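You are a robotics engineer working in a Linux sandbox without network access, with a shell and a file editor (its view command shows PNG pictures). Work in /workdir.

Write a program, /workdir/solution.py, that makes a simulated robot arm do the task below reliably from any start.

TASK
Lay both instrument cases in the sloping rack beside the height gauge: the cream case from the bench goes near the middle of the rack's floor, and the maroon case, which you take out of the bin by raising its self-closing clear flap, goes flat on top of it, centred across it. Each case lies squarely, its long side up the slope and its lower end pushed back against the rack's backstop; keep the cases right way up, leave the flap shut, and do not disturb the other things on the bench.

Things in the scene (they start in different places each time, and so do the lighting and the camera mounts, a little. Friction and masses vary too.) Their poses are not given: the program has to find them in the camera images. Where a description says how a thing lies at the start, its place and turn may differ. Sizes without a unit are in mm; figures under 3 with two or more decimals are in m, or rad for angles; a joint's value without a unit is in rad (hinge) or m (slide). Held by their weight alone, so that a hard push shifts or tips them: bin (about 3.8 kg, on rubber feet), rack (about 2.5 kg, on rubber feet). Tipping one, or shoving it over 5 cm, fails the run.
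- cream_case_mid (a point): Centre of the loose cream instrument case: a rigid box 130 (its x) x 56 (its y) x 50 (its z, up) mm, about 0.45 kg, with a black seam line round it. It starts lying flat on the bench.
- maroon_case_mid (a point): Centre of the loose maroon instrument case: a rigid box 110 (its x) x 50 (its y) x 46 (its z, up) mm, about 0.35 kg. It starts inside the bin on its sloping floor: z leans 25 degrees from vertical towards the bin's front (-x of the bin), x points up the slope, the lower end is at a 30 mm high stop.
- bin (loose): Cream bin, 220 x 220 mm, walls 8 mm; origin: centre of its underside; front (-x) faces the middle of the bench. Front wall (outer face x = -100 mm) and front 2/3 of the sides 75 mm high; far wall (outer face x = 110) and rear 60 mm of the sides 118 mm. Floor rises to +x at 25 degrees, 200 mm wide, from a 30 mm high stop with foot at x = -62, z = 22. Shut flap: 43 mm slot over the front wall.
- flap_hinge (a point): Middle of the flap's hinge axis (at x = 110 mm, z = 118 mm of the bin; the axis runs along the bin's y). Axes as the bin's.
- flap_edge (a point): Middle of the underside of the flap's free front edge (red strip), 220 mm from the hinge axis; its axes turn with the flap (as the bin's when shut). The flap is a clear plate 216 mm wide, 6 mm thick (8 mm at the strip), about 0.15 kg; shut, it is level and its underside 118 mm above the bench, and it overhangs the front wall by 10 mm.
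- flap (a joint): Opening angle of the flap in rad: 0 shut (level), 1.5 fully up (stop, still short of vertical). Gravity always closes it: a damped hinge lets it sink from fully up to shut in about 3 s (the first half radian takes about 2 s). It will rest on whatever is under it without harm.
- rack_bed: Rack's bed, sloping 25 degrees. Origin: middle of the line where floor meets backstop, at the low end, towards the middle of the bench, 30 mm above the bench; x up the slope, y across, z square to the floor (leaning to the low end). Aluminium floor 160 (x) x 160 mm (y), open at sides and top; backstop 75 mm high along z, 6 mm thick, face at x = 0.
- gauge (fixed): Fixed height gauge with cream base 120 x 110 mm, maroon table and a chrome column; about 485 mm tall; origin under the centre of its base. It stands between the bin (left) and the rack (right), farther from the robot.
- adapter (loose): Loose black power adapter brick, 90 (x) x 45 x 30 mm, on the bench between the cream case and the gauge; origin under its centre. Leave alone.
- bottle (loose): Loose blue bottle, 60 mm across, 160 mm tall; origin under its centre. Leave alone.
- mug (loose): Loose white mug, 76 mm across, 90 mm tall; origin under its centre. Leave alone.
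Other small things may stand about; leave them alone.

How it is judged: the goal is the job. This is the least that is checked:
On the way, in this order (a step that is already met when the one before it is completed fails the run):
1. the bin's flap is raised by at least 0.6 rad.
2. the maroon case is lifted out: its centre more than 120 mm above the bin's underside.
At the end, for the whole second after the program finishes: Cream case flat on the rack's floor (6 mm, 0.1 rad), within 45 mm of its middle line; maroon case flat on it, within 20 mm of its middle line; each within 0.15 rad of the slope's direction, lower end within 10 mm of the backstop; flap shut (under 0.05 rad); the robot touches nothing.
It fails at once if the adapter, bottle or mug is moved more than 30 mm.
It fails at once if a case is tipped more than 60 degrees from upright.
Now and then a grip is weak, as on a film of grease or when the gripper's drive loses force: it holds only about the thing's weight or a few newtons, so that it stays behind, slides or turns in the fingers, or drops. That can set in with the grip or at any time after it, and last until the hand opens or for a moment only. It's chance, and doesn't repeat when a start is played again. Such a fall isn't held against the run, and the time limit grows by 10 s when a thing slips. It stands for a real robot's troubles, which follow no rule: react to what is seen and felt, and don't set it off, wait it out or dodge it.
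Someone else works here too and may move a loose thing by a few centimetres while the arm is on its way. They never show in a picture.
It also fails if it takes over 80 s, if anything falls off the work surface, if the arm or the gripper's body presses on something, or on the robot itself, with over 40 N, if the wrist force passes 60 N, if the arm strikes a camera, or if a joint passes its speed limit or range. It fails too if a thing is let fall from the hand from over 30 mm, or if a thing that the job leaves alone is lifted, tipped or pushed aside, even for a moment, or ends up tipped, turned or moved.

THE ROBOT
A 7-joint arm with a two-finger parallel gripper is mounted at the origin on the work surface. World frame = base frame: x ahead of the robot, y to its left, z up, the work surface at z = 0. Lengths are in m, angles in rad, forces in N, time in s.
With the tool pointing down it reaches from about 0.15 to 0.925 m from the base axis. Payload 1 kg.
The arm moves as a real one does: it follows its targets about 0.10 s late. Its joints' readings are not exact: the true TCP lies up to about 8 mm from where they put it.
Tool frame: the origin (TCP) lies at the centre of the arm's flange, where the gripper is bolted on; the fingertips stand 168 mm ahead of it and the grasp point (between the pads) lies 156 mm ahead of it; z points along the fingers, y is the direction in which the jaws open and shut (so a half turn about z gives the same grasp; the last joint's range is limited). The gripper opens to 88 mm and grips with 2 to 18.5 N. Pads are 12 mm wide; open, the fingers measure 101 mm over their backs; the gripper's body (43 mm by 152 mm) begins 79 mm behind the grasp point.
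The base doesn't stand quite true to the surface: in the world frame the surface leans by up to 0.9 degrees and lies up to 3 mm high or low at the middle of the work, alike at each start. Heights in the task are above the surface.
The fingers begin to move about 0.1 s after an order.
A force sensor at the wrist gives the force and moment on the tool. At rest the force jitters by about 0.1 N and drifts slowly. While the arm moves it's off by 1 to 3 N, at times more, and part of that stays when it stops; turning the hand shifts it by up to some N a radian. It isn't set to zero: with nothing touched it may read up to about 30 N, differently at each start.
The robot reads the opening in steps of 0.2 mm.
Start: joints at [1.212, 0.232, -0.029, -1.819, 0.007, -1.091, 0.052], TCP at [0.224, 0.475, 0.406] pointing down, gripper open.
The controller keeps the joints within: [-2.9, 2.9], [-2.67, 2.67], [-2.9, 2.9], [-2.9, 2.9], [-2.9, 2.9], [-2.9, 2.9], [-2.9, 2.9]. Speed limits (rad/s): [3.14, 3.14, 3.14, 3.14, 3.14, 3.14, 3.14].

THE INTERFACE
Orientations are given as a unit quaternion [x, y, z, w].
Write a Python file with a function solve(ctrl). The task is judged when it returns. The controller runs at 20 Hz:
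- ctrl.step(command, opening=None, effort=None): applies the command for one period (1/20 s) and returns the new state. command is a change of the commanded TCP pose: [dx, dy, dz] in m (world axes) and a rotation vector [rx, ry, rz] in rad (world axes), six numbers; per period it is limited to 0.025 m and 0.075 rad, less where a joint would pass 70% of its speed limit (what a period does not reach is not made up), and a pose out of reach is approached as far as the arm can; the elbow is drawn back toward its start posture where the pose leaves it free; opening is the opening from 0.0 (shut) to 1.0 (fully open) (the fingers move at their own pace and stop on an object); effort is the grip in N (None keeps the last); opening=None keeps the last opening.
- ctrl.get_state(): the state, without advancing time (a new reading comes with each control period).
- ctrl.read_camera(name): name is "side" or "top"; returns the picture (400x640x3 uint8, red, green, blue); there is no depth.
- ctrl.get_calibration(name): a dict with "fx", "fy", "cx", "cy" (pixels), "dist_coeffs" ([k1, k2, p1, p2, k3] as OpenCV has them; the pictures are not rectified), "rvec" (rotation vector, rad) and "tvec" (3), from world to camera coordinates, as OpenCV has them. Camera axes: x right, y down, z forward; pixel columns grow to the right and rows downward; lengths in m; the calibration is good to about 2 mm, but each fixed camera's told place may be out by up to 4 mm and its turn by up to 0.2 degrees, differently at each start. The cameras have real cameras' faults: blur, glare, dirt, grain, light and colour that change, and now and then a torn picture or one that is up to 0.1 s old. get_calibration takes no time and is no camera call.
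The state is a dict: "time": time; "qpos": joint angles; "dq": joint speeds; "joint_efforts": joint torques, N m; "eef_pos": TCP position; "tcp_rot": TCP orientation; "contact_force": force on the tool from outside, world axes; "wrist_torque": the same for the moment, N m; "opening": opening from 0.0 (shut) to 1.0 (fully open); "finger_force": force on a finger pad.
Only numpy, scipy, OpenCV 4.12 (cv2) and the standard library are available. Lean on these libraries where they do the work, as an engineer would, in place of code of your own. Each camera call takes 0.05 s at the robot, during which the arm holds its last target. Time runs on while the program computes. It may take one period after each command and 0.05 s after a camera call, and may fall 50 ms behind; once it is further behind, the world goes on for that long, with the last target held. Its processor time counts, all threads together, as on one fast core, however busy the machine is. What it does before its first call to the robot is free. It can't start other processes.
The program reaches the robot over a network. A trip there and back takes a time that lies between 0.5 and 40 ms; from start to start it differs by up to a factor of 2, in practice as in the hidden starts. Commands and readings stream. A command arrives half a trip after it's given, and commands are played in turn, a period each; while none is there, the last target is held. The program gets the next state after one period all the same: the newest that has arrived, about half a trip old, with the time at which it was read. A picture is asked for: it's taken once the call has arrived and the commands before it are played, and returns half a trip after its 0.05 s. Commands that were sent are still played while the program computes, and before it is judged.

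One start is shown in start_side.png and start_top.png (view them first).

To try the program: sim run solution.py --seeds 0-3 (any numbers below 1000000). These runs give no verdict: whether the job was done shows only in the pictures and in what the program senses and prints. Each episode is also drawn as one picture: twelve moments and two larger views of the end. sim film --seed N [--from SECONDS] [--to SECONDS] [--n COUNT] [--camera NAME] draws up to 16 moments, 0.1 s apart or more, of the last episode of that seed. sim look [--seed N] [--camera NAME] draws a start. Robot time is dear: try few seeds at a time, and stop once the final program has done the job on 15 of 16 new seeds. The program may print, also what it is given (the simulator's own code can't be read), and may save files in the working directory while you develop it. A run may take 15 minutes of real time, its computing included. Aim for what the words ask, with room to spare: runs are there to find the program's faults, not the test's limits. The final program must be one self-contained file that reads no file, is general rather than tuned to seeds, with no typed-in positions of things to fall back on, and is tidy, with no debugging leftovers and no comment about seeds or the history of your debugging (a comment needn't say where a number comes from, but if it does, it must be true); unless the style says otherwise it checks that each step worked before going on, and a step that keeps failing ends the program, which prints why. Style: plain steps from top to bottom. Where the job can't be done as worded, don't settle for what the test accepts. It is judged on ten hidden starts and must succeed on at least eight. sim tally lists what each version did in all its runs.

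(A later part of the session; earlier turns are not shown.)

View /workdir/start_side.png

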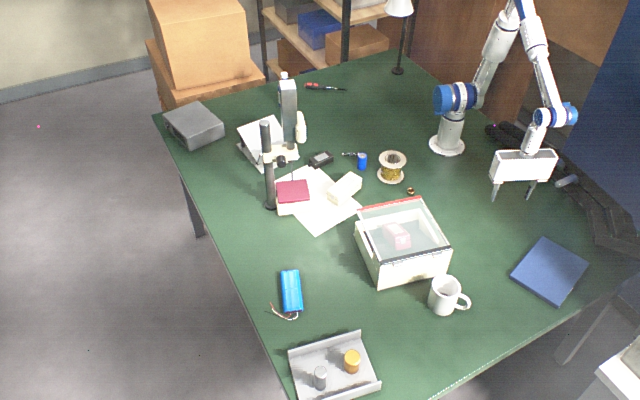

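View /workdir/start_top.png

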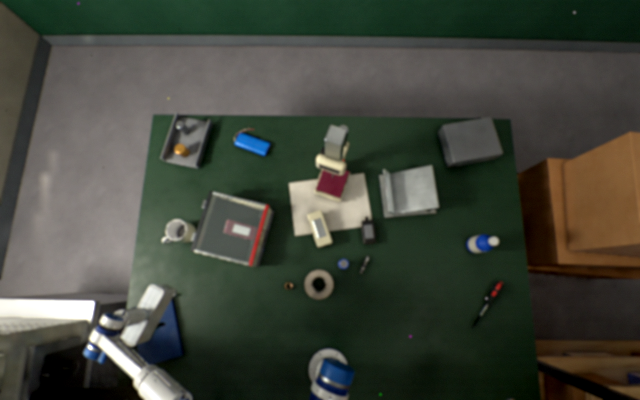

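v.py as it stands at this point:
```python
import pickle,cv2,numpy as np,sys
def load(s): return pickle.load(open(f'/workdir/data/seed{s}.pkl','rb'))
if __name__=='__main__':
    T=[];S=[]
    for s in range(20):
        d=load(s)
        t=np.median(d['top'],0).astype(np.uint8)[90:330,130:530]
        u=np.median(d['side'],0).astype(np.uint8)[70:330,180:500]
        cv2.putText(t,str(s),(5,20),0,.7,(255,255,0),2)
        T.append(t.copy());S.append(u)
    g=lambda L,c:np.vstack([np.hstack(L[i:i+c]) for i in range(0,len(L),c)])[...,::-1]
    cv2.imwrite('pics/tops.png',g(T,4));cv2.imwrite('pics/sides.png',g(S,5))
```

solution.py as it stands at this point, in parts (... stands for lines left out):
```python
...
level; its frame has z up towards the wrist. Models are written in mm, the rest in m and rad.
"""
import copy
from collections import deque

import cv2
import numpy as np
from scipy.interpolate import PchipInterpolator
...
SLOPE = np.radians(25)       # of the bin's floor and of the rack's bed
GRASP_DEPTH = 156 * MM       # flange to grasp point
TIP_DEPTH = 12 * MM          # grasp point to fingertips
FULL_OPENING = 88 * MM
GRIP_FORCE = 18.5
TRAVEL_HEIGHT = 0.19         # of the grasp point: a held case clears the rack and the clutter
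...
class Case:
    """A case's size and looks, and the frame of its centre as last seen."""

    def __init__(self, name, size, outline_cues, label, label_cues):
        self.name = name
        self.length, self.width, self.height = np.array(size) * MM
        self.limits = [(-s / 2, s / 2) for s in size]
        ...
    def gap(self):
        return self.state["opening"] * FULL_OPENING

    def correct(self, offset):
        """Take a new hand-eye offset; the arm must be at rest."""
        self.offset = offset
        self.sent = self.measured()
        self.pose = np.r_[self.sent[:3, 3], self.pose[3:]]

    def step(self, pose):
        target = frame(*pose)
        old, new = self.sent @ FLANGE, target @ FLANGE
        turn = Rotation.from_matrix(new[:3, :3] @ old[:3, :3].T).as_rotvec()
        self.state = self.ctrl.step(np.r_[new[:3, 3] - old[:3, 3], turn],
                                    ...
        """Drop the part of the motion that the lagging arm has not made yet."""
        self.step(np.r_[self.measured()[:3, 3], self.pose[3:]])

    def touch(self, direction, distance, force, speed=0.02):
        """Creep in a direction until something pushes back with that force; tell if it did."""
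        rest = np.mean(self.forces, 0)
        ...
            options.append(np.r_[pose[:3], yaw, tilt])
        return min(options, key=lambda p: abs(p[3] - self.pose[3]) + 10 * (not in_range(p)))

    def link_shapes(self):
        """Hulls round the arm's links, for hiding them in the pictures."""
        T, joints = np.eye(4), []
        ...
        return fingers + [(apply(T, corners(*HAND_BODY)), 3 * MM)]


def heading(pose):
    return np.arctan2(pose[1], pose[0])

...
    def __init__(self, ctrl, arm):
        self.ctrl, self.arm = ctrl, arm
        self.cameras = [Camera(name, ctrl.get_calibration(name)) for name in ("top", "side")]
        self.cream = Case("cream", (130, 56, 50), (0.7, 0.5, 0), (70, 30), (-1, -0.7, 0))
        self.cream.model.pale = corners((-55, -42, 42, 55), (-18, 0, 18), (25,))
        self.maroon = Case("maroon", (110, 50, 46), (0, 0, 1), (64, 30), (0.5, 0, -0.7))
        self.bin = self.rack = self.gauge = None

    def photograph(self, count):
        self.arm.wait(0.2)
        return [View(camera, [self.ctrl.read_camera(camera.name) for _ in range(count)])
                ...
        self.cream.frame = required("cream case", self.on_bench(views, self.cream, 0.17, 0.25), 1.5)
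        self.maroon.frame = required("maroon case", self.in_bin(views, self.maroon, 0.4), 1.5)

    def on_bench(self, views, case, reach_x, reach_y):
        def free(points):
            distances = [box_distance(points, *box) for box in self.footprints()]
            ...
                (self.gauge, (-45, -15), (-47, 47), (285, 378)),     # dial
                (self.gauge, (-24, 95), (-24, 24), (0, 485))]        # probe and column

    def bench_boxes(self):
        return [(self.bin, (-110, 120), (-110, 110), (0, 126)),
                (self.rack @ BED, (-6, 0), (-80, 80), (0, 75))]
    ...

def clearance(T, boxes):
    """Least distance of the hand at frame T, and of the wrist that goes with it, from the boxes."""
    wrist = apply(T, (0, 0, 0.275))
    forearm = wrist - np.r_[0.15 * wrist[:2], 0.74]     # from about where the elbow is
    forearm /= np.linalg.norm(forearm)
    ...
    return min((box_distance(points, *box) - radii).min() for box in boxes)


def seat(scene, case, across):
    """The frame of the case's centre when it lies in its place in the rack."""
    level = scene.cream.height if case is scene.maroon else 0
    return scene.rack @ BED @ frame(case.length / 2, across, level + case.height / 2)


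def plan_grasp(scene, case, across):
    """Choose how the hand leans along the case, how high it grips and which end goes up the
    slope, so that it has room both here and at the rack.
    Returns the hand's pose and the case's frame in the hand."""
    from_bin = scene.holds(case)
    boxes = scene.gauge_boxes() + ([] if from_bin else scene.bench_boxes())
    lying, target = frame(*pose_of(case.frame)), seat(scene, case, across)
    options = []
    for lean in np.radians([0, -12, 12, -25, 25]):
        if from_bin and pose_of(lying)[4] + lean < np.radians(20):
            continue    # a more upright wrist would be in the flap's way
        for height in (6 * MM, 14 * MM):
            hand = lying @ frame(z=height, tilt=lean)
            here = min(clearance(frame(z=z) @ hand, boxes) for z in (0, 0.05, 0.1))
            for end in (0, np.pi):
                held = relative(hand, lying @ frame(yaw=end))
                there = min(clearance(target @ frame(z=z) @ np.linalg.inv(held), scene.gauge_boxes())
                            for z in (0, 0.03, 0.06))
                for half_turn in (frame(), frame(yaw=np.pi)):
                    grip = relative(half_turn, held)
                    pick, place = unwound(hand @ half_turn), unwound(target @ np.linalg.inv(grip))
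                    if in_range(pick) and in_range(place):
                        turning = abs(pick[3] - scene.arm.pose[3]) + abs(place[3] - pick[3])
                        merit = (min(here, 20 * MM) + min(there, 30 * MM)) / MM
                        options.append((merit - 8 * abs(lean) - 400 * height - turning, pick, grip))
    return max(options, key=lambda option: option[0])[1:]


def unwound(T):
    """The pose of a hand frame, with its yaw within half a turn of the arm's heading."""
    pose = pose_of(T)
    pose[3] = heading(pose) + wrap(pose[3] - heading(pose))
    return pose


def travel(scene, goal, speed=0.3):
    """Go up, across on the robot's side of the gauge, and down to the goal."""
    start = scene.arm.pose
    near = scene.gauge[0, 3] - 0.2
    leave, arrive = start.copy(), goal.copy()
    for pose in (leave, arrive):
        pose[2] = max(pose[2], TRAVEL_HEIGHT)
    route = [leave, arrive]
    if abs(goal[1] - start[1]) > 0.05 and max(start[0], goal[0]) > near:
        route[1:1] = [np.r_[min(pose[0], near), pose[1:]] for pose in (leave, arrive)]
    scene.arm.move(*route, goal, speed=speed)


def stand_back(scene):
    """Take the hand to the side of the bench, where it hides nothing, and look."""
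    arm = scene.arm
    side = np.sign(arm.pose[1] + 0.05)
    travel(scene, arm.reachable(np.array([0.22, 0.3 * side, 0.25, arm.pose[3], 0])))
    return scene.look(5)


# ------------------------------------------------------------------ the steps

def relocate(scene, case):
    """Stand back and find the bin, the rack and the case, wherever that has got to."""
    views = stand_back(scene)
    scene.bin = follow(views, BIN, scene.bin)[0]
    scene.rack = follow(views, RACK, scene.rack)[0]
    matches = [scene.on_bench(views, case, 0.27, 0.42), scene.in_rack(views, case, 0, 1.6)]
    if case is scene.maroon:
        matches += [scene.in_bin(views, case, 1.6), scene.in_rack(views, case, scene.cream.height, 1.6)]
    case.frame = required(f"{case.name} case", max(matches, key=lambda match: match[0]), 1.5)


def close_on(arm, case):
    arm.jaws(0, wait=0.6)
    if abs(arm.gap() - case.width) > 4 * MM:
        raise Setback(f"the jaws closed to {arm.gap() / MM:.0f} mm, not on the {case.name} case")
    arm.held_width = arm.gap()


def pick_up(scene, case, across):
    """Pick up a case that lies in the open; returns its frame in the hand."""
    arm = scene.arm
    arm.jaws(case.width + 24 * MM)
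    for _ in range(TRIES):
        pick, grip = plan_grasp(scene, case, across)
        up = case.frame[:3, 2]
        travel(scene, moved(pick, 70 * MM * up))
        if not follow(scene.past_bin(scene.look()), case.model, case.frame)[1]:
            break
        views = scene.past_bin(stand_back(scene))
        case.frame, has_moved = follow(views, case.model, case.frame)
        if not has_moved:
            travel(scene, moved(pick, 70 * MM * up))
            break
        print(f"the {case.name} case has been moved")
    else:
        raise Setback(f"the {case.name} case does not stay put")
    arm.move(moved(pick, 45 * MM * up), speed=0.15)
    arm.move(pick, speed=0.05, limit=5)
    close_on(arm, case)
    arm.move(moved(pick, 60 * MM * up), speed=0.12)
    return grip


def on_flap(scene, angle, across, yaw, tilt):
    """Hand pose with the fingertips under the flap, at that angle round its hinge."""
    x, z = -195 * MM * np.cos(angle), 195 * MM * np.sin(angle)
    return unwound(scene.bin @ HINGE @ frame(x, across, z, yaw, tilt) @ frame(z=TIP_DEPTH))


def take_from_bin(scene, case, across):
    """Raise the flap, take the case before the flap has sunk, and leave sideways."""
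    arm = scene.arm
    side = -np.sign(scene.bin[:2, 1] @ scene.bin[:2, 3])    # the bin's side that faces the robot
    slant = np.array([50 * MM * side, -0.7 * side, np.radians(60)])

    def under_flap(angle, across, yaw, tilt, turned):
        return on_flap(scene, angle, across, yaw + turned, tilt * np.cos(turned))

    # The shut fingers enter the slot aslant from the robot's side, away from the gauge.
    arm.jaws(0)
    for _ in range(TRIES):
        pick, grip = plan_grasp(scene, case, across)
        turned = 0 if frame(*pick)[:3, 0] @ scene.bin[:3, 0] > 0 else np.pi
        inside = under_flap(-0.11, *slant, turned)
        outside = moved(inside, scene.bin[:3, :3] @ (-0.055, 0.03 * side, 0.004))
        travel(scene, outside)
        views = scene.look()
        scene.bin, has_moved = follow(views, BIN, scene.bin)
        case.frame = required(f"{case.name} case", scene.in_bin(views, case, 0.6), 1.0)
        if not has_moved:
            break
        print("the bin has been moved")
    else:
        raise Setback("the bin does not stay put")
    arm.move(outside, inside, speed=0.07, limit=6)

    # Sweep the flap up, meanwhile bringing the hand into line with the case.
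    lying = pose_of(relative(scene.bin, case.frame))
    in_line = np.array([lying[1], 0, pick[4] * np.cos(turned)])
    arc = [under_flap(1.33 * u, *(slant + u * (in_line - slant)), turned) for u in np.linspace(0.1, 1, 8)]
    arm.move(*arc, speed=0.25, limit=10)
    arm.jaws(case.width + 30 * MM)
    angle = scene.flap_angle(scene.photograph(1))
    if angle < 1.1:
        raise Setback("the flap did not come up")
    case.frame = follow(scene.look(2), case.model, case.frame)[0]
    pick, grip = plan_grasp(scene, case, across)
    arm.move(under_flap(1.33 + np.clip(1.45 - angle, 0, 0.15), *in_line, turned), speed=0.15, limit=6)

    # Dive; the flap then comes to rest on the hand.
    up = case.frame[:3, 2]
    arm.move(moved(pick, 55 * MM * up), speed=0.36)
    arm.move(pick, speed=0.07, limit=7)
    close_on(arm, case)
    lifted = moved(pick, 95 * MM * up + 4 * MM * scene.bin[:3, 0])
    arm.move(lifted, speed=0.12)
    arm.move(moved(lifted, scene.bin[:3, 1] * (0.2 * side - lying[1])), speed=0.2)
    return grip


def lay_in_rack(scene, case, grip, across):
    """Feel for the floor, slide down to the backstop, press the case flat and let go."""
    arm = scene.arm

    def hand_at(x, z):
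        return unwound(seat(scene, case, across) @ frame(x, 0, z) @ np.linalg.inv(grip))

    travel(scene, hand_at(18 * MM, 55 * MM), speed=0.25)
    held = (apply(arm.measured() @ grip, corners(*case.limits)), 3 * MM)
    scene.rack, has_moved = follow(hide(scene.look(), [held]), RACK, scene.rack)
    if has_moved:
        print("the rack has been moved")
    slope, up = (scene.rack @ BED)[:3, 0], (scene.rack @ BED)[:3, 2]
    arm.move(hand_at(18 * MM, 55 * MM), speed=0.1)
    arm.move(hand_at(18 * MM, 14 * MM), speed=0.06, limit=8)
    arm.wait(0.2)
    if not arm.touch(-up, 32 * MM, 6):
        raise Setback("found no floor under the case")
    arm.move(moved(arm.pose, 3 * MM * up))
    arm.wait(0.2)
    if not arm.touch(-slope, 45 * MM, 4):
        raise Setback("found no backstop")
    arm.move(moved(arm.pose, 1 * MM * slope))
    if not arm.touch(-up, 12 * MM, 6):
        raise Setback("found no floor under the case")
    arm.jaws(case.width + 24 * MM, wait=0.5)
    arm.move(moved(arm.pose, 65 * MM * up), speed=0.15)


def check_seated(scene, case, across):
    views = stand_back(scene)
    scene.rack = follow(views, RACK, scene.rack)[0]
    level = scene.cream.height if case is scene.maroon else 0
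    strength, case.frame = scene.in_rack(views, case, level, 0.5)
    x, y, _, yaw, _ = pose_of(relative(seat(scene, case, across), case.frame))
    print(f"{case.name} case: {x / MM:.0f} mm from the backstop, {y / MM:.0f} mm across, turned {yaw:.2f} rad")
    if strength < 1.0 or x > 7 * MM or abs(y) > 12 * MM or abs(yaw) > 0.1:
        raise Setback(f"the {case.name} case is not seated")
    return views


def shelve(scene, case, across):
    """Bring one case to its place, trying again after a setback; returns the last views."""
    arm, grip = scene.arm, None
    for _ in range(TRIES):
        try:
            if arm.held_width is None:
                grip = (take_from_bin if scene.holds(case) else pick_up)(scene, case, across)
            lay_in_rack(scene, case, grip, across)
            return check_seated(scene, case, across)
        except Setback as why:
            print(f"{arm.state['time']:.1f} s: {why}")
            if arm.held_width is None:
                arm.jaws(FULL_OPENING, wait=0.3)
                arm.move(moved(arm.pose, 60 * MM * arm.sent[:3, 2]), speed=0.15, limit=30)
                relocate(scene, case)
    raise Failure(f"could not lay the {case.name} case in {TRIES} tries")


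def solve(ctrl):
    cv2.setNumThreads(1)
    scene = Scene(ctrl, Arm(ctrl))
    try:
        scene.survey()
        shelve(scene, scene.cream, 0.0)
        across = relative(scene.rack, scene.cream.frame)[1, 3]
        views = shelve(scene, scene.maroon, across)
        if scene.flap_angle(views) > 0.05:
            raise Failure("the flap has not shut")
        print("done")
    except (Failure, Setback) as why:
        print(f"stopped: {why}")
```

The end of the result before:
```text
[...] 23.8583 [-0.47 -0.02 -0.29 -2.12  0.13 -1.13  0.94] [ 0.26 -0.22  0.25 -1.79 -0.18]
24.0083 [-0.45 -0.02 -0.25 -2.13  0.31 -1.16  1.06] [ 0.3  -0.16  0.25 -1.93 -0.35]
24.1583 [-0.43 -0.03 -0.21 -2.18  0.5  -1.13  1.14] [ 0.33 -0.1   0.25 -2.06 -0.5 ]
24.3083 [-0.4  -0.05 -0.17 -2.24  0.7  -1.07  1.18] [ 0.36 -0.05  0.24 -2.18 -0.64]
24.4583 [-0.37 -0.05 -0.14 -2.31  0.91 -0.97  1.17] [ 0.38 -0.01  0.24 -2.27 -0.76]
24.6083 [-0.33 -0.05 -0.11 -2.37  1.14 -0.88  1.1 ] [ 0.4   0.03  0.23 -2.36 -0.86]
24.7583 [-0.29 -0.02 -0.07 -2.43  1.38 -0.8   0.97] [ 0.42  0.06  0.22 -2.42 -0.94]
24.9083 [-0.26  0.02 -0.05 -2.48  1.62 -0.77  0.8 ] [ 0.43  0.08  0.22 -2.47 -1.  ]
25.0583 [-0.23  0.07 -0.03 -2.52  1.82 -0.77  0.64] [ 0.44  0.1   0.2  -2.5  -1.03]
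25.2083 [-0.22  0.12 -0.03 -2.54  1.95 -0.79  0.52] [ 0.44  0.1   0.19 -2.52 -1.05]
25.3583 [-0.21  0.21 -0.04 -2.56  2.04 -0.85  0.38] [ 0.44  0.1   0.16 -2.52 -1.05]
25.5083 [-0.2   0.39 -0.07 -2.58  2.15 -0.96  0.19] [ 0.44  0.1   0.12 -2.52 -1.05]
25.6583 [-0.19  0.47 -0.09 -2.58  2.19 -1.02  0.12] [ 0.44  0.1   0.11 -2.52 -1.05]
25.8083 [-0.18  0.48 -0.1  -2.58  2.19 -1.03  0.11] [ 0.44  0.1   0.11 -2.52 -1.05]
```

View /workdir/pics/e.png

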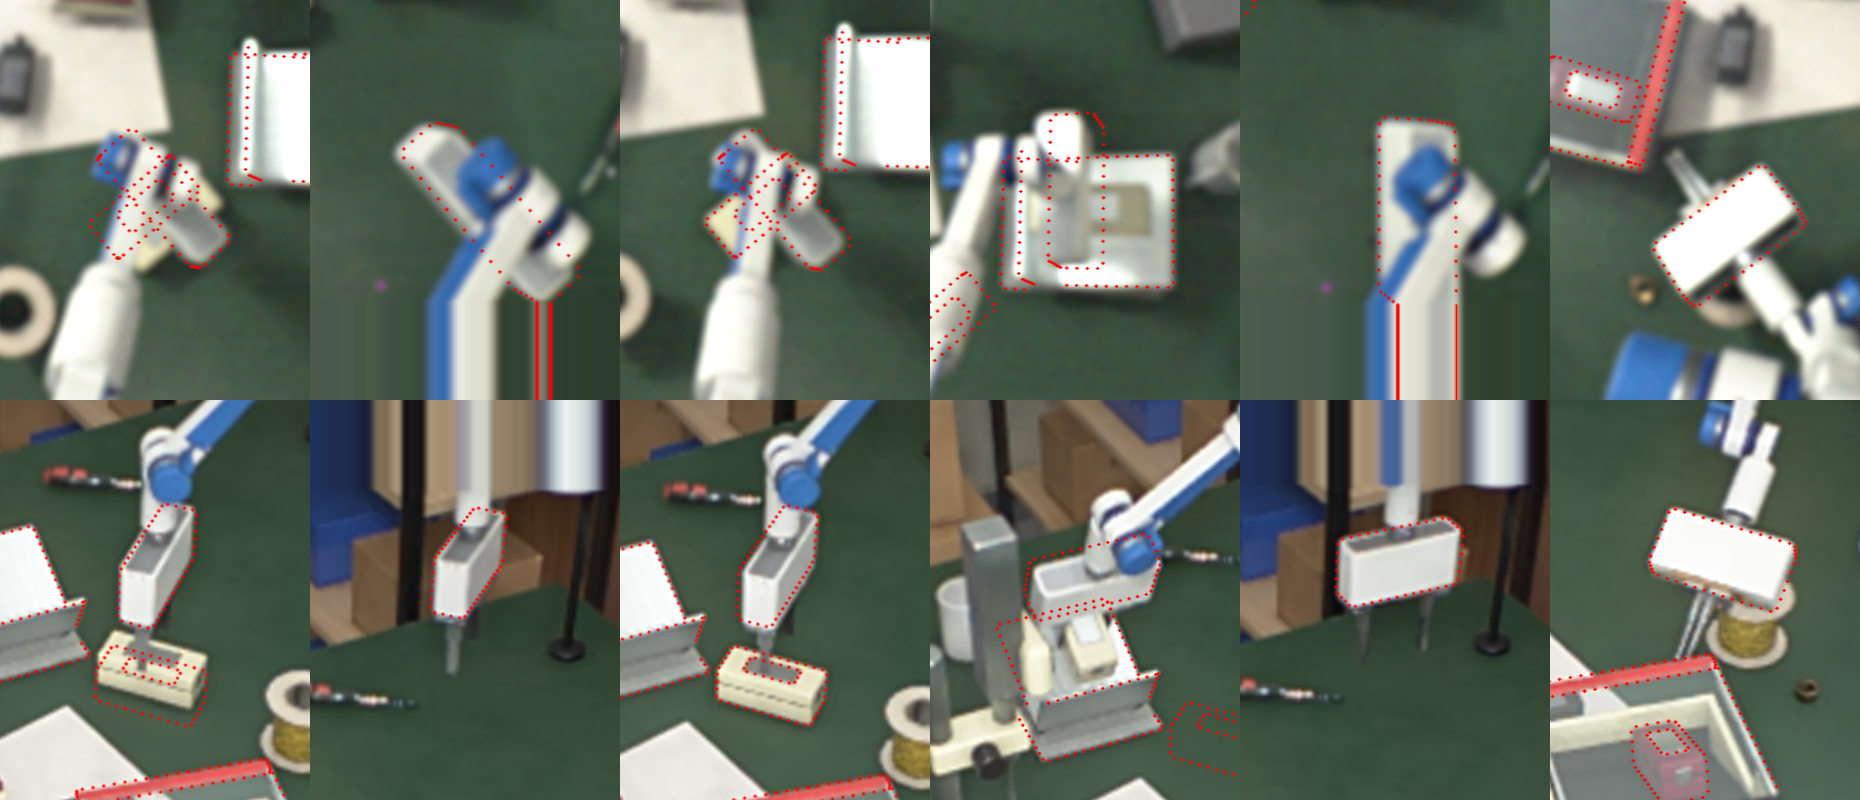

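```bash
cd /workdir; python3 - <<'E'
s=open('solution.py').read()
def rep(a,b):
    global s
    assert s.count(a)==1,a
    s=s.replace(a,b)
def between(a,b,new):
    global s
    i=s.index(a);j=s.index(b,i) if b else len(s);s=s[:i]+new+s[j:]

between("    def correct(self","    def step(self",'''    def correct(self, offset):
        """Take a new hand-eye offset and carry on from where the arm, at rest, really is."""
        self.offset = offset
        self.sent = self.measured()
        pose = pose_of(self.sent)
        pose[3] = self.pose[3] + wrap(pose[3] - self.pose[3])
        self.pose = pose

''')
between("    def touch(self","    def link_shapes",'''    def touch(self, shift, force, speed=0.02):
        """Creep along a shift until something pushes back with that force; returns the push."""
        distance = np.linalg.norm(shift)
        count = int(np.ceil(distance / speed / PERIOD))
        rest = np.mean(self.forces, 0)
        for i in range(count + 3):    # the last periods let the arm catch up
            self.step(moved(self.pose, shift / count * (i < count)))
            push = (rest - self.forces[-1]) @ shift / distance
            if push > force:
                self.stop()
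                break
        return push

    def load(self):
        """Force and moment on the wrist, averaged at rest."""
        readings = []
        for _ in range(4):
            self.step(self.pose)
            readings.append(np.r_[self.state["contact_force"], self.state["wrist_torque"]])
        return np.mean(readings[1:], 0)

''')
between("    def photograph","    def on_bench",'''    def look(self, count=3, find_hand=False):
        """Views with the robot hidden; they can also give the hand-eye offset at this pose."""
        arm = self.arm
        arm.wait(0.2)
        views = [View(camera, [self.ctrl.read_camera(camera.name) for _ in range(count)])
                 for camera in self.cameras]
        arm.wait(PERIOD)
        views = hide(views, arm.link_shapes())
        offset = np.zeros(3)
        arm.correct(offset)
        if find_hand:
            for reach, step in ((12 * MM, 3 * MM), (2 * MM, 1 * MM)):
                shifts = offset + grid(reach, reach, reach, step)
                scores = score(views, HAND, arm.measured(), shifts)
                offset = shifts[np.argmax(scores - 1500 * (shifts ** 2).sum(1))]
            arm.correct(offset)
        return hide(views, arm.hand_shapes())

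    def survey(self):
        """Find everything, and shift the cameras so that they agree with each other."""
        views = self.look(6)
        left, right = frame(0.52, 0.28, yaw=np.pi / 2), frame(0.52, -0.24, yaw=-np.pi / 2)
        self.bin = required("bin", search(views, BIN, left, 0.2, 0.2, 0.6, turn=0.06), 4.0)
        self.rack = required("rack", search(views, RACK, right, 0.22, 0.22, 0.6, turn=0.06), 2.0)
        self.gauge = required("gauge", search(views, GAUGE, frame(0.7), 0.15, 0.22, 0.7), 1.5)
        places = [[refine([view], model, T, 4 * MM, 0.005)[1][:3, 3] for view in views]
                  for model, T in ((BIN, self.bin), (RACK, self.rack), (GAUGE, self.gauge))]
        mismatch = np.median([side - top for top, side in places], 0)
        self.cameras[0].centre += 0.4 * mismatch
        self.cameras[1].centre -= 0.6 * mismatch
        self.bin = refine(views, BIN, self.bin, turn=0.01)[1]
        self.rack = refine(views, RACK, self.rack, turn=0.01)[1]
        self.cream.frame = required("cream case", self.on_bench(views, self.cream, 0.17, 0.25), 1.5)
        self.maroon.frame = required("maroon case", self.in_bin(views, self.maroon, 0.4), 1.5)

''')
between("    def bench_boxes","    def holds",'''    def bin_boxes(self):
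        return [(self.bin, (-110, 120), (-110, 110), (0, 126))]

    def rack_boxes(self):
        return [(self.rack @ BED, (-6, 0), (-80, 80), (0, 75)),
                (self.rack @ BED, (0, 160), (-80, 80), (-30, 0))]

''')
between("def seat(scene",None,'''def seat(scene, case, across):
    """The frame of the case's centre when it lies in the rack, that far from the middle line."""
    return scene.rack @ BED @ frame(case.length / 2, across, case.level + case.height / 2)


def plan_grasp(scene, case):
    """Choose how the hand leans along the case, how high it grips and which end goes up the
    slope, so that it has room both here and at the rack.
    Returns the hand's pose and the case's frame in the hand."""
    from_bin = scene.holds(case)
    gauge = scene.gauge_boxes()
    boxes = gauge if from_bin else gauge + scene.bin_boxes() + scene.rack_boxes()
    lying, target = frame(*pose_of(case.frame)), seat(scene, case, 0)
    options = []
    for lean, height in product(np.radians([0, -12, 12, -25, 25]), (6 * MM, 14 * MM)):
        hand = lying @ frame(z=height, tilt=lean)
        if from_bin and hand[:3, 2] @ scene.bin[:3, 0] > -0.3 and lean:
            continue    # an upright wrist would be in the flap's way
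        here = min(clearance(frame(*z * lying[:3, 2]) @ hand, boxes) for z in (0, 0.05, 0.1))
        for end in (0, np.pi):
            held = relative(hand, lying @ frame(yaw=end))
            there = min(clearance(frame(z=rise) @ target @ frame(x, 0, z) @ np.linalg.inv(held), gauge)
                        for x, z, rise in ((0, 0, 0), (0, 0, 0.06), (0.025, 0.04, 0.03)))
            for half_turn in (frame(), frame(yaw=np.pi)):
                grip = relative(half_turn, held)
                pick, place = unwound(hand @ half_turn), unwound(target @ np.linalg.inv(grip))
                if in_range(pick) and in_range(place):
                    turning = abs(pick[3] - scene.arm.pose[3]) + abs(place[3] - pick[3])
                    room = (min(here, 20 * MM) + min(there, 30 * MM)) / MM
                    options.append((room - 8 * abs(lean) - 0.4 * height / MM - turning, pick, grip))
    return max(options, key=lambda option: option[0])[1:]


def under_flap(scene, pick, angle, radius, across, slant, tilt):
    """Hand pose with the fingertips at that angle and radius round the hinge, pointing into the
    bin. Of the two half turns it takes the one that leads on to the pose `pick`."""
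    tips = frame(-radius * np.cos(angle), across, radius * np.sin(angle), slant, tilt)
    pose = pose_of(scene.bin @ HINGE @ tips @ frame(z=TIP_DEPTH))
    if abs(wrap(pose[3] - pick[3])) > np.pi / 2:
        pose[3:] = pose[3] + np.pi, -pose[4]
    pose[3] = pick[3] + wrap(pose[3] - pick[3])
    return pose


def plan_sweep(scene, pick):
    """Poses that bring the shut fingers up to the slot, into it, and up with the flap into line
    with the pose `pick`. The way in is chosen to keep clear of gauge, rack and the arm's base."""
    grasp = relative(scene.bin, frame(*pick))
    in_line = np.array([grasp[1, 3], 0, np.arcsin(-grasp[0, 2])])
    cream = (scene.cream.frame, *scene.cream.limits)
    boxes = scene.gauge_boxes() + scene.rack_boxes() + [cream]
    options = []
    for across, slant in product((0, 0.05, -0.05), (0, -0.25, -0.5, -0.75, 0.25)):
        entry = np.array([across, slant, np.radians(62)])
        inside = under_flap(scene, pick, -0.125, 205 * MM, *entry)
        outside = moved(inside, scene.bin[:3, :3] @ (-0.055, -0.055 * np.tan(slant), 0))
        sweep = [outside, inside]
        for angle in np.linspace(0.1, SWEEP_ANGLE, 8):
            # The fingers would jam if they slid under the flap while it is nearly shut.
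            radius = np.interp(angle, (0.15, 0.7), (205 * MM, 185 * MM))
            share = np.interp(angle, (0.25, SWEEP_ANGLE), (0, 1))
            sweep.append(under_flap(scene, pick, angle, radius, *(entry + share * (in_line - entry))))
        checked = [moved(outside, (0, 0, z)) for z in (0.04, 0.09)] + sweep
        room = min(clearance(frame(*pose), boxes) for pose in checked)
        reach = np.linalg.norm(apply(frame(*outside), (0, 0, WRIST_DEPTH))[:2])
        merit = min(room, 35 * MM) + 0.2 * min(reach, 0.36) - 0.01 * abs(slant) - 0.02 * abs(across - in_line[0])
        options.append((merit, sweep))
    return max(options, key=lambda option: option[0])[1]


def travel(scene, goal, speed=0.3):
    """Go up, across on the robot's side of the gauge, and down to the goal."""
    start = scene.arm.pose
    near = scene.gauge[0, 3] - 0.2
    route = [np.r_[pose[:2], max(pose[2], TRAVEL_HEIGHT), pose[3:]] for pose in (start, goal)]
    if abs(goal[1] - start[1]) > 0.05:
        route[1:1] = [np.r_[min(pose[0], near), pose[1:]] for pose in route]
    scene.arm.move(*route, goal, speed=speed)


def stand_back(scene, y=0.0):
    """Draw the hand back towards the base, upright, where it hides nothing, and look."""
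    pose = np.array([0.25, y, 0.22, scene.arm.pose[3], 0])
    pose[3] = np.clip(pose[3], heading(pose) - 2, heading(pose) + 2)
    travel(scene, pose)
    return scene.look(5)


# ------------------------------------------------------------------ the steps

def relocate(scene, case):
    """Stand aside and find the bin, the rack and the case, wherever that has got to."""
    views = stand_back(scene, -0.25 if scene.arm.pose[1] > 0.1 else 0.25)
    scene.bin = follow(views, BIN, scene.bin)[0]
    scene.rack = follow(views, RACK, scene.rack)[0]
    matches = [scene.on_bench(views, case, 0.3, 0.45), scene.in_rack(views, case, 0, 1.6)]
    if case is scene.maroon:
        matches += [scene.in_bin(views, case, 1.6), scene.in_rack(views, case, case.level, 1.6)]
    case.frame = required(f"{case.name} case", max(matches, key=lambda match: match[0]), 1.5)


def close_on(arm, case):
    arm.jaws(0, wait=0.45)
    if abs(arm.gap() - case.width) > 4 * MM:
        raise Setback(f"the jaws closed to {arm.gap() / MM:.0f} mm, not on the {case.name} case")
    arm.held_width = arm.gap()


def pick_up(scene, case):
    """Pick up a case that lies in the open; returns its frame in the hand."""
    arm = scene.arm
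    arm.jaws(case.width + 24 * MM)

    # Hover and look. If the case seems to have moved, get a clear view and come again.
    confirmed = False
    for _ in range(TRIES):
        pick, grip = plan_grasp(scene, case)
        up = case.frame[:3, 2]
        travel(scene, moved(pick, 65 * MM * up))
        views = scene.past_bin(scene.look(find_hand=True))
        if confirmed or not follow(views, case.model, case.frame)[1]:
            break
        case.frame, has_moved = follow(scene.past_bin(stand_back(scene)), case.model, case.frame)
        confirmed = not has_moved
        if has_moved:
            print(f"the {case.name} case has been moved")
    else:
        raise Setback(f"the {case.name} case does not stay put")

    arm.move(moved(pick, 42 * MM * up), speed=0.15)
    arm.move(pick, speed=0.05, limit=5)
    empty = arm.load()
    close_on(arm, case)
    arm.move(moved(pick, 40 * MM * up), speed=0.1)

    # The whole weight must hang from the hand, about where the case's middle should be.
    load = arm.load() - empty
    lever = (arm.sent @ grip - arm.sent @ FLANGE)[:3, 3]
    off_centre = (load[3:] - np.cross(lever, load[:3])) @ arm.sent[:3, 1] / max(-load[2], 1)
    if -load[2] < 1.5 or abs(off_centre) > 18 * MM:
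        arm.touch(-45 * MM * up, 8, speed=0.03)
        arm.jaws(case.width + 24 * MM, wait=0.4)
        raise Setback(f"the {case.name} case did not come up squarely")
    return grip


def take_from_bin(scene, case):
    """Raise the flap, grip the case before the flap has sunk, and leave over the side wall.
    Returns the case's frame in the hand."""
    arm = scene.arm
    arm.jaws(0)

    # Come up to the slot and make sure that the bin is still there.
    for _ in range(TRIES):
        pick, grip = plan_grasp(scene, case)
        outside, inside, *arc = plan_sweep(scene, pick)
        travel(scene, outside)
        scene.bin, has_moved = follow(scene.look(find_hand=True), BIN, scene.bin)
        if not has_moved:
            break
        print("the bin has been moved")
        case.frame = required(f"{case.name} case", scene.in_bin(scene.look(), case, 1.6), 1.0)
    else:
        raise Setback("the bin does not stay put")

    # Slip the fingers under the flap and sweep it up to just short of its stop.
    arm.move(moved(inside, 0.55 * (outside - inside)[:3]), speed=0.12, limit=6)
    arm.touch((inside - arm.pose)[:3], 2.5, speed=0.04)
    arm.move(*arc, speed=0.22, limit=10)
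    arm.jaws(case.width + 28 * MM)
    views = scene.look(find_hand=True)
    angle = scene.flap_angle(views)
    if angle < 1.1:
        raise Setback("the flap did not come up")
    case.frame, has_moved = follow(views, case.model, case.frame)
    if has_moved:
        print(f"the {case.name} case has been moved")
        pick, grip = plan_grasp(scene, case)
    onward = (scene.bin @ frame(tilt=-angle))[:3, 2]
    arm.move(moved(arm.pose, onward * 185 * MM * np.clip(1.45 - angle, 0, 0.2)), speed=0.15, limit=6)

    # Dive for the case; the flap sinks and comes to rest on the hand.
    up = case.frame[:3, 2]
    arm.move(moved(pick, 55 * MM * up), speed=0.33)
    arm.move(pick, speed=0.07, limit=7)
    close_on(arm, case)
    lifted = moved(pick, 95 * MM * up + 4 * MM * scene.bin[:3, 0])
    arm.move(lifted, speed=0.12)
    sideways = 0.19 - relative(scene.bin, case.frame)[1, 3]
    arm.move(moved(lifted, sideways * scene.bin[:3, 1]), speed=0.2)
    return grip


def lay_in_rack(scene, case, grip, across):
    """Feel for the floor, slide down to the backstop, press the case flat and let go."""
    arm = scene.arm

    def start():
        return unwound(seat(scene, case, across) @ frame(24 * MM, 0, 36 * MM) @ np.linalg.inv(grip))

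    above = start()
    above[2] = max(above[2] + 25 * MM, TRAVEL_HEIGHT)
    travel(scene, above, speed=0.25)
    views = scene.look()
    held = (apply(arm.measured() @ grip, corners(*case.limits)), 3 * MM)
    scene.rack, has_moved = follow(hide(views, [held]), RACK, scene.rack)
    if has_moved:
        print("the rack has been moved")
    slope, up = (scene.rack @ BED)[:3, 0], (scene.rack @ BED)[:3, 2]
    arm.move(np.r_[start()[:2], above[2], start()[3:]], start(), speed=0.12, limit=10)
    arm.wait(0.2)

    # A weak grip never builds up the full push, but the case's weight still comes off the hand.
    if arm.touch(-52 * MM * up, 7, speed=0.025) < 2:
        raise Setback("found no floor under the case")
    arm.move(moved(arm.pose, 3 * MM * up))
    arm.wait(0.15)
    arm.touch(-50 * MM * slope, 4.5, speed=0.025)
    arm.touch(-12 * MM * up, 6)
    arm.jaws(case.width + 24 * MM, wait=0.4)
    arm.move(moved(arm.pose, (0, 0, 60 * MM)), speed=0.15)


def check_seated(scene, case):
    """Look at the case in the rack; returns how far it lies from the rack's middle line."""
    views = stand_back(scene)
    scene.rack = follow(views, RACK, scene.rack)[0]
    strength, case.frame = scene.in_rack(views, case, case.level, 0.5)
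    gap, across, _, yaw, _ = pose_of(relative(seat(scene, case, 0), case.frame))
    print(f"{case.name} case: {gap / MM:.0f} mm from the backstop, {across / MM:.0f} mm from the "
          f"middle, turned {yaw:.2f} rad")
    if strength < 1.0 or abs(gap) > 7 * MM or abs(yaw) > 0.1:
        raise Setback(f"the {case.name} case is not seated")
    return across


def shelve(scene, case, line, leeway):
    """Lay a case within `leeway` of a line up the rack, trying again after a setback.
    Returns where across the rack it has come to lie."""
    arm, grip = scene.arm, None
    for _ in range(TRIES):
        try:
            if arm.held_width is None:
                grip = take_from_bin(scene, case) if scene.holds(case) else pick_up(scene, case)
            lay_in_rack(scene, case, grip, line - scene.aim_error)
            across = check_seated(scene, case)
            scene.aim_error = np.clip(scene.aim_error + across - line, -15 * MM, 15 * MM)
            if abs(across - line) > leeway:
                raise Setback(f"the {case.name} case is off its line")
            return across
        except Setback as why:
            print(f"{arm.state['time']:.1f} s: {why}")
            if arm.held_width is None:
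                if arm.gap() > 20 * MM:
                    arm.jaws(max(arm.gap(), case.width + 24 * MM), wait=0.3)
                arm.move(moved(arm.pose, 50 * MM * arm.sent[:3, 2]), speed=0.15, limit=30)
                relocate(scene, case)
    raise Failure(f"could not lay the {case.name} case in {TRIES} tries")


def solve(ctrl):
    cv2.setNumThreads(1)
    scene = Scene(ctrl, Arm(ctrl))
    try:
        scene.survey()
        line = shelve(scene, scene.cream, 0.0, 25 * MM)
        shelve(scene, scene.maroon, line, 12 * MM)
        if scene.flap_angle(scene.look()) > 0.05:
            raise Failure("the flap has not shut")
        print("done")
    except (Failure, Setback) as why:
        print(f"stopped: {why}")
''')
rep("def heading(pose):",'''def unwound(T):
    """The pose of a hand frame, with its yaw within half a turn of the arm's heading."""
    pose = pose_of(T)
    pose[3] = heading(pose) + wrap(pose[3] - heading(pose))
    return pose


def heading(pose):''')
rep("from collections import deque\n","from collections import deque\nfrom itertools import product\n")
rep("FULL_OPENING = 88","WRIST_DEPTH = 275 * MM       # grasp point to wrist joint\nFULL_OPENING = 88")
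rep("TRIES = 4","SWEEP_ANGLE = 1.3            # how far the flap is swept up before its angle is measured\nTRIES = 4")
rep("(0, 0, 0.275)","(0, 0, WRIST_DEPTH)")
rep("def __init__(self, name, size, outline_cues, label, label_cues):\n        self.name = name","def __init__(self, name, size, level, outline_cues, label, label_cues):\n        self.name = name\n        self.level = level * MM    # of its underside over the rack's floor, once in place")
rep('(130, 56, 50), (0.7','(130, 56, 50), 0, (0.7');rep('(110, 50, 46), (0, 0, 1)','(110, 50, 46), 50, (0, 0, 1)')
rep("        self.bin = self.rack = self.gauge = None\n","        self.bin = self.rack = self.gauge = None\n        self.aim_error = 0.0    # across the rack: where a case comes to lie, less where it is aimed\n")
open('solution.py','w').write(s)
E
cat > mock.py <<'E'
# kinematic dry run over the measured layouts: joint speeds/ranges and clearances
import solution as S,numpy as np,pickle,sys,io,contextlib
from scipy.spatial.transform import Rotation as Rot
from v import load
np.set_printoptions(precision=2,suppress=True,linewidth=220)
res=pickle.load(open('res2.pkl','rb'));D0=load(0);Q0=D0['state']['qpos']
OFF=np.array([(0,0,0),(0,0,.2298),(0,.0644,.5207),(0,0,0),(0,-.0603,.4585),(0,0,0),(0,-.0351,.1192)])
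AX=np.array([[0,0,1],[0,1,0],[0,0,1],[0,-1,0],[0,0,1],[0,-1,0],[0,0,1]],float)
import cv2
def fk(q):
    T=np.eye(4);o=[]
    for f,a,x in zip(OFF,AX,q):
        A=np.eye(4);A[:3,3]=f;A[:3,:3]=cv2.Rodrigues(a*x)[0];T=T@A;o.append(T)
    E=T@np.diag([-1,-1,1,1.])
    J=np.array([np.r_[np.cross(t[:3,:3]@a,E[:3,3]-t[:3,3]),t[:3,:3]@a] for t,a in zip(o,AX)]).T
    return E,J,o
def ik(q,T):
    E,J,_=fk(q);q=q+(np.eye(7)-np.linalg.pinv(J)@J)@(Q0-q)*np.array([1]*7)*.03
    for _ in range(3):
        E,J,_=fk(q);q=q+np.linalg.pinv(J)@np.r_[T[:3,3]-E[:3,3],Rot.from_matrix(T[:3,:3]@E[:3,:3].T).as_rotvec()]
    return q
class K:
    def __init__(s): s.q=Q0.copy();s.T=fk(s.q)[0];s.t=0;s.op=1;s.rec=[]
    def get_calibration(s,n): return D0[n+'_cal']
    def get_state(s): return dict(time=s.t,qpos=s.q,eef_pos=s.T[:3,3].copy(),tcp_rot=Rot.from_matrix(s.T[:3,:3]).as_quat(),contact_force=np.zeros(3),wrist_torque=np.zeros(3),opening=s.op)
    def step(s,c,opening=None,effort=None):
        s.T=s.T.copy();s.T[:3,3]+=c[:3];s.T[:3,:3]=Rot.from_rotvec(c[3:]).as_matrix()@s.T[:3,:3]
        q=ik(s.q,s.T);dq=(q-s.q)/.05;s.q=q;s.t+=.05;s.op=opening if opening else (s.w/.088 if s.grip else 0)
        f=sys._getframe(1);st=[]
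        while f: st.append((f.f_code.co_name,f.f_lineno));f=f.f_back
        st=[x for x in st if x[0] in('pick_up','take_from_bin','lay_in_rack','check_seated','relocate')]
        s.rec.append((st[0] if st else ('',0),q,dq,np.linalg.norm(c[:3]),np.linalg.norm(c[3:]),s.op,s.grip));return s.get_state()
    grip=False
def pts(q,op):
    E,_,o=fk(q);G=E@np.linalg.inv(S.FLANGE);h=op*44+3
    P=[(S.apply(G,S.corners((-21.5,21.5),np.linspace(-76,76,9),(79,115,149))),0),(S.apply(G,S.corners((0,),(-h,h),(-7,20,50))),.006),(S.apply(G,S.corners((0,),(0,),(170,200,230))),.022),
       (S.apply(o[5],[(0,y,0) for y in(-.025,0,.03)]),.034),(S.apply(o[3],[(0,-.0603,z) for z in np.arange(.25,.45,.04)]),.025)]
    return np.vstack([p for p,_ in P]),np.concatenate([np.full(len(p),r) for p,r in P])
def run(seed,r):
    c=K();sc=S.Scene(c,S.Arm(c));sc.bin,sc.rack,sc.gauge,sc.cream.frame,sc.maroon.frame=r['b'],r['r'],r['g'],r['c'],r['m']
    def look(*a,**k): sc.arm.wait(.6);return []
    sc.look=look;S.follow=lambda v,m,T:(T,False);sc.flap_angle=lambda v:1.34
    sc.in_rack=lambda v,case,l,y:(5,S.seat(sc,case,0))
    def close(arm,case): c.grip=True;c.w=case.width;arm.jaws(0,.45);arm.held_width=case.width
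    S.close_on=close
    def touch(shift,force,speed=.02):
        d=np.linalg.norm(shift);k={52:36,50:24,12:3}.get(round(d*1e3),d*1e3)*1e-3/d
        sc.arm.move(S.moved(sc.arm.pose,shift*k),speed=speed);return 9
    sc.arm.touch=touch;n=[0];G=[]
    pg=S.plan_grasp
    def plan(s,case):
        p,g=pg(s,case);G.append(g);return p,g
    S.plan_grasp=plan
    def load_():
        sc.arm.wait(.2);F=np.array([0,0,-4.4*c.grip]);return np.r_[F,np.cross((sc.arm.sent@G[-1]-sc.arm.sent@S.FLANGE)[:3,3],F)]
    sc.arm.load=load_
    with contextlib.redirect_stdout(io.StringIO()):
        S.shelve(sc,sc.cream,0,.025);c.grip=False;S.shelve(sc,sc.maroon,0,.012)
    S.plan_grasp=pg
    R=c.rec;Q=np.array([x[1] for x in R]);DQ=np.abs([x[2] for x in R]);cl=[]
    for x in R:
        P,rad=pts(x[1],x[5]);f=lambda B:min((S.box_distance(P,*b)-rad).min() for b in B)
        inbin=x[0][0]=='take_from_bin'
        cl.append((f(sc.gauge_boxes()),f([(sc.bin,(-100,-92),(-110,110),(0,75)),(sc.bin,(-100,110),(100,110),(0,75)),(sc.bin,(-100,110),(-110,-100),(0,75)),(sc.bin,(50,110),(-110,110),(0,118))] if inbin else sc.bin_boxes()),f(sc.rack_boxes()),(np.linalg.norm(P[:,:2],axis=1)-rad).min()-.09))
    cl=np.array(cl)*1e3;i=DQ.max(1).argmax()
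    lean=[int(round(np.degrees(np.arccos(min(1,g[2,2]))))) for g in G]
    print(seed,'T%.0f'%c.t,'lean',lean,'|q4,5,7|',np.abs(Q).max(0)[[3,4,6]],'q6min %.2f'%np.abs(Q[:,5]).min(),'dq %.2f j%d %s'%(DQ.max(),DQ[i].argmax()+1,R[i][0][1]),'step %.3f %.3f'%(max(x[3] for x in R),max(x[4] for x in R)),*['%s %.0f@%d'%(n,cl[:,k].min(),R[cl[:,k].argmin()][0][1]) for k,n in enumerate(('gauge','bin','rack','base'))])
if __name__=='__main__':
    for s in map(int,sys.argv[1:]): run(s,res[s])
E
export OMP_NUM_THREADS=1 OPENBLAS_NUM_THREADS=1; python3 tp.py > tp.txt; seq 0 59 | xargs -P4 -n15 python3 mock.py | sort -n; grep -n "^def pick_up\|^def take_from\|^def lay_in\|^def check" solution.py
```

```text
0 T42 lean [0, 0] |q4,5,7| [2.37 1.74 2.79] q6min 0.39 dq 2.55 j5 759 step 0.024 0.081 gauge 96@771 bin 14@770 rack 18@822 base -47@828
1 T40 lean [0, 0] |q4,5,7| [2.36 1.13 2.59] q6min 0.64 dq 4.43 j7 759 step 0.026 0.083 gauge 38@771 bin 14@770 rack 20@735 base -45@828
2 T42 lean [0, 0] |q4,5,7| [2.37 1.87 2.76] q6min 0.37 dq 2.73 j5 759 step 0.024 0.078 gauge 172@805 bin 14@770 rack 18@822 base -47@828
3 T41 lean [0, 0] |q4,5,7| [2.39 1.53 2.73] q6min 0.47 dq 3.35 j5 759 step 0.022 0.079 gauge 43@823 bin 14@770 rack 18@822 base -44@828
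4 T40 lean [0, 0] |q4,5,7| [2.36 1.79 2.77] q6min 0.40 dq 3.02 j5 759 step 0.023 0.079 gauge 33@721 bin 14@770 rack 18@822 base -44@828
5 T41 lean [0, 0] |q4,5,7| [2.27 1.41 1.84] q6min 0.67 dq 3.27 j1 759 step 0.026 0.077 gauge 105@805 bin 14@770 rack 18@821 base 31@828
6 T41 lean [0, 0] |q4,5,7| [2.41 1.28 2.69] q6min 0.53 dq 3.66 j7 759 step 0.026 0.081 gauge 66@771 bin 14@770 rack 18@822 base -46@828
7 T40 lean [0, 0] |q4,5,7| [2.43 1.53 2.85] q6min 0.33 dq 2.60 j5 759 step 0.025 0.080 gauge 142@735 bin 14@770 rack 18@821 base -46@828
8 T42 lean [0, 0] |q4,5,7| [2.37 1.4  2.61] q6min 0.51 dq 3.57 j7 759 step 0.025 0.080 gauge 43@771 bin 14@770 rack 18@822 base -47@828
9 T39 lean [0, 0] |q4,5,7| [2.36 1.32 2.67] q6min 0.43 dq 3.23 j5 759 step 0.022 0.079 gauge 64@790 bin 14@770 rack 18@822 base -44@828
10 T43 lean [12, 0] |q4,5,7| [2.38 1.59 2.8 ] q6min 0.41 dq 3.24 j5 759 step 0.023 0.081 gauge 30@816 bin 14@770 rack 18@822 base -46@828
11 T43 lean [25, 25] |q4,5,7| [2.6 1.6 2.9] q6min 0.19 dq 2.86 j7 759 step 0.025 0.089 gauge 28@821 bin 9@735 rack 27@821 base -56@721
12 T42 lean [0, 0] |q4,5,7| [2.26 1.62 2.05] q6min 0.54 dq 3.11 j1 759 step 0.025 0.084 gauge 62@820 bin 14@770 rack 18@822 base 30@828
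13 T41 lean [0, 0] |q4,5,7| [2.26 1.47 1.88] q6min 0.58 dq 3.24 j1 759 step 0.026 0.082 gauge 77@823 bin 14@770 rack 18@822 base 22@828
14 T44 lean [0, 0] |q4,5,7| [2.4  1.93 1.59] q6min 0.37 dq 2.32 j1 759 step 0.025 0.083 gauge 37@771 bin 14@770 rack 18@822 base -7@721
15 T41 lean [0, 0] |q4,5,7| [2.26 1.74 2.11] q6min 0.53 dq 1.90 j1 759 step 0.024 0.084 gauge 43@823 bin 14@770 rack 18@822 base 27@828
16 T39 lean [0, 0] |q4,5,7| [2.36 1.41 2.64] q6min 0.37 dq 3.07 j5 759 step 0.025 0.083 gauge 54@771 bin 14@770 rack 18@822 base -45@828
17 T40 lean [0, 0] |q4,5,7| [2.36 1.45 2.57] q6min 0.50 dq 2.95 j5 759 step 0.025 0.082 gauge 49@759 bin 14@770 rack 18@816 base -46@828
18 T42 lean [0, 0] |q4,5,7| [2.37 1.49 2.68] q6min 0.47 dq 3.97 j7 759 step 0.023 0.080 gauge 32@805 bin 14@770 rack 18@822 base -46@828
19 T40 lean [0, 0] |q4,5,7| [2.37 1.54 2.8 ] q6min 0.38 dq 9.44 j7 759 step 0.025 0.084 gauge 72@771 bin 14@770 rack 18@822 base -45@828
20 T42 lean [0, 0] |q4,5,7| [2.36 1.49 2.08] q6min 0.35 dq 3.38 j1 828 step 0.024 0.088 gauge 65@721 bin 14@770 rack 18@822 base 12@721
21 T41 lean [12, 12] |q4,5,7| [2.44 1.44 2.79] q6min 0.59 dq 3.23 j7 759 step 0.026 0.079 gauge 36@820 bin 14@770 rack 18@822 base -47@828
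22 T40 lean [25, 0] |q4,5,7| [2.41 1.22 1.6 ] q6min 0.00 dq 3.59 j1 759 step 0.026 0.081 gauge 80@771 bin 8@736 rack 19@822 base 22@828
23 T41 lean [0, 0] |q4,5,7| [2.41 1.61 2.79] q6min 0.42 dq 3.40 j5 759 step 0.023 0.079 gauge 65@721 bin 14@770 rack 13@733 base -44@828
24 T42 lean [0, 0] |q4,5,7| [2.4  1.52 2.21] q6min 0.48 dq 2.52 j1 759 step 0.024 0.079 gauge 35@733 bin 14@770 rack 18@822 base -17@805
25 T42 lean [0, 0] |q4,5,7| [2.65 1.37 1.04] q6min 0.08 dq 3.36 j1 759 step 0.024 0.090 gauge 186@734 bin 14@770 rack 18@822 base -89@759
26 T39 lean [0, 0] |q4,5,7| [2.36 1.2  2.66] q6min 0.55 dq 4.21 j7 759 step 0.025 0.079 gauge 51@790 bin 14@770 rack 18@821 base -45@828
27 T40 lean [0, 0] |q4,5,7| [2.36 1.3  2.73] q6min 0.60 dq 3.56 j7 759 step 0.026 0.078 gauge 108@786 bin 14@770 rack 18@822 base -47@828
28 T42 lean [0, 0] |q4,5,7| [2.26 1.55 1.95] q6min 0.26 dq 2.54 j1 759 step 0.022 0.089 gauge 91@759 bin 14@770 rack 18@822 base 22@828
29 T41 lean [0, 0] |q4,5,7| [2.26 1.44 1.82] q6min 0.43 dq 3.49 j1 759 step 0.026 0.083 gauge 96@771 bin 14@770 rack 18@822 base 29@828
30 T42 lean [0, 12] |q4,5,7| [2.44 1.6  2.81] q6min 0.47 dq 3.19 j5 759 step 0.023 0.079 gauge 43@820 bin 14@770 rack 18@822 base -46@828
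31 T41 lean [0, 0] |q4,5,7| [2.37 1.28 2.66] q6min 0.53 dq 4.12 j7 759 step 0.026 0.083 gauge 54@771 bin 14@770 rack 18@822 base -47@828
32 T43 lean [0, 0] |q4,5,7| [2.36 1.79 2.79] q6min 0.33 dq 2.56 j5 759 step 0.023 0.079 gauge 78@721 bin 14@770 rack 18@822 base -46@828
33 T41 lean [0, 0] |q4,5,7| [2.26 1.66 2.06] q6min 0.54 dq 2.06 j1 759 step 0.026 0.079 gauge 86@821 bin 14@770 rack 18@822 base 24@828
34 T41 lean [0, 0] |q4,5,7| [2.27 1.27 1.65] q6min 0.43 dq 4.76 j1 828 step 0.023 0.078 gauge 113@733 bin 14@770 rack 18@822 base 6@828
35 T42 lean [0, 0] |q4,5,7| [2.45 1.22 1.81] q6min 0.27 dq 3.12 j1 759 step 0.024 0.093 gauge 48@805 bin 14@770 rack 18@822 base -35@805
36 T43 lean [0, 0] |q4,5,7| [2.38 1.37 1.9 ] q6min 0.45 dq 3.01 j1 759 step 0.021 0.090 gauge 44@805 bin 14@770 rack 18@822 base -3@805
37 T41 lean [0, 0] |q4,5,7| [2.36 1.5  2.67] q6min 0.50 dq 3.25 j5 759 step 0.025 0.079 gauge 116@771 bin 14@770 rack 18@822 base -45@828
38 T42 lean [0, 25] |q4,5,7| [2.47 1.39 2.75] q6min 0.59 dq 3.13 j7 759 step 0.024 0.078 gauge 33@812 bin 14@770 rack 18@822 base -48@828
39 T42 lean [0, 0] |q4,5,7| [2.39 1.66 2.78] q6min 0.37 dq 2.77 j5 759 step 0.023 0.078 gauge 69@721 bin 14@770 rack 18@822 base -47@828
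40 T44 lean [0, 0] |q4,5,7| [2.6  1.66 1.15] q6min 0.00 dq 4.39 j1 759 step 0.026 0.089 gauge 115@733 bin 14@770 rack 18@822 base -36@759
41 T43 lean [0, 0] |q4,5,7| [2.37 1.16 2.61] q6min 0.60 dq 3.16 j7 759 step 0.024 0.077 gauge 77@771 bin 14@770 rack 18@822 base -47@828
42 T43 lean [0, 0] |q4,5,7| [2.47 2.19 1.74] q6min 0.45 dq 1.69 j1 828 step 0.024 0.085 gauge 5@790 bin 14@770 rack 18@816 base 5@759
43 T42 lean [0, 0] |q4,5,7| [2.4  1.29 2.75] q6min 0.47 dq 3.04 j7 759 step 0.025 0.079 gauge 128@771 bin 14@770 rack 18@822 base -47@828
44 T42 lean [25, 0] |q4,5,7| [2.36 1.32 1.64] q6min 0.37 dq 4.11 j3 759 step 0.021 0.082 gauge 48@771 bin 14@770 rack 19@822 base -37@828
45 T40 lean [0, 0] |q4,5,7| [2.4  1.13 2.74] q6min 0.45 dq 3.42 j7 759 step 0.025 0.077 gauge 137@770 bin 14@770 rack 18@822 base -47@828
46 T42 lean [0, 0] |q4,5,7| [2.26 1.34 1.76] q6min 0.49 dq 3.05 j1 759 step 0.023 0.083 gauge 50@759 bin 14@770 rack 18@821 base 20@828
47 T43 lean [0, 0] |q4,5,7| [2.68 1.39 1.14] q6min 0.00 dq 4.90 j1 759 step 0.025 0.090 gauge 136@821 bin 14@770 rack 18@822 base -48@759
48 T41 lean [0, 0] |q4,5,7| [2.36 1.35 2.61] q6min 0.42 dq 2.99 j5 759 step 0.024 0.082 gauge 35@771 bin 14@770 rack 18@822 base -47@828
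49 T40 lean [0, 0] |q4,5,7| [2.36 1.41 2.6 ] q6min 0.45 dq 2.75 j5 759 step 0.021 0.084 gauge 74@759 bin 14@770 rack 18@822 base -46@828
50 T41 lean [0, 0] |q4,5,7| [2.37 1.16 2.56] q6min 0.46 dq 3.29 j7 759 step 0.024 0.082 gauge 39@771 bin 14@770 rack 18@822 base -47@828
51 T39 lean [0, 0] |q4,5,7| [2.27 1.39 1.78] q6min 0.38 dq 3.36 j1 759 step 0.025 0.083 gauge 80@771 bin 14@770 rack 18@822 base 23@828
52 T40 lean [12, 0] |q4,5,7| [2.35 1.79 2.74] q6min 0.38 dq 3.59 j5 759 step 0.024 0.079 gauge 29@828 bin 14@770 rack 17@721 base -43@828
53 T41 lean [0, 0] |q4,5,7| [2.36 1.25 2.71] q6min 0.49 dq 3.22 j7 759 step 0.024 0.077 gauge 50@759 bin 14@770 rack 18@822 base -45@828
54 T40 lean [0, 0] |q4,5,7| [2.45 1.35 2.92] q6min 0.42 dq 3.87 j7 759 step 0.026 0.079 gauge 135@734 bin 14@770 rack 18@822 base -46@828
55 T45 lean [0, 0] |q4,5,7| [2.82 1.66 1.41] q6min 0.01 dq 3.24 j5 759 step 0.023 0.092 gauge 60@721 bin 14@770 rack 18@822 base -108@759
56 T42 lean [0, 0] |q4,5,7| [2.36 1.89 2.74] q6min 0.54 dq 3.91 j5 759 step 0.025 0.084 gauge 18@786 bin 14@770 rack 18@816 base -46@828
57 T43 lean [0, 12] |q4,5,7| [2.38 1.46 2.72] q6min 0.51 dq 2.70 j5 759 step 0.025 0.084 gauge 25@790 bin 14@770 rack 18@822 base -48@828
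58 T40 lean [0, 0] |q4,5,7| [2.36 1.53 2.78] q6min 0.52 dq 3.34 j5 759 step 0.025 0.078 gauge 115@812 bin 14@770 rack 18@822 base -45@828
59 T41 lean [0, 0] |q4,5,7| [2.37 1.49 2.1 ] q6min 0.24 dq 2.40 j1 759 step 0.021 0.091 gauge 69@721 bin 14@770 rack 18@821 base 6@805
711:def pick_up(scene, case):
749:def take_from_bin(scene, case):
796:def lay_in_rack(scene, case, grip, across):
826:def check_seated(scene, case):
```

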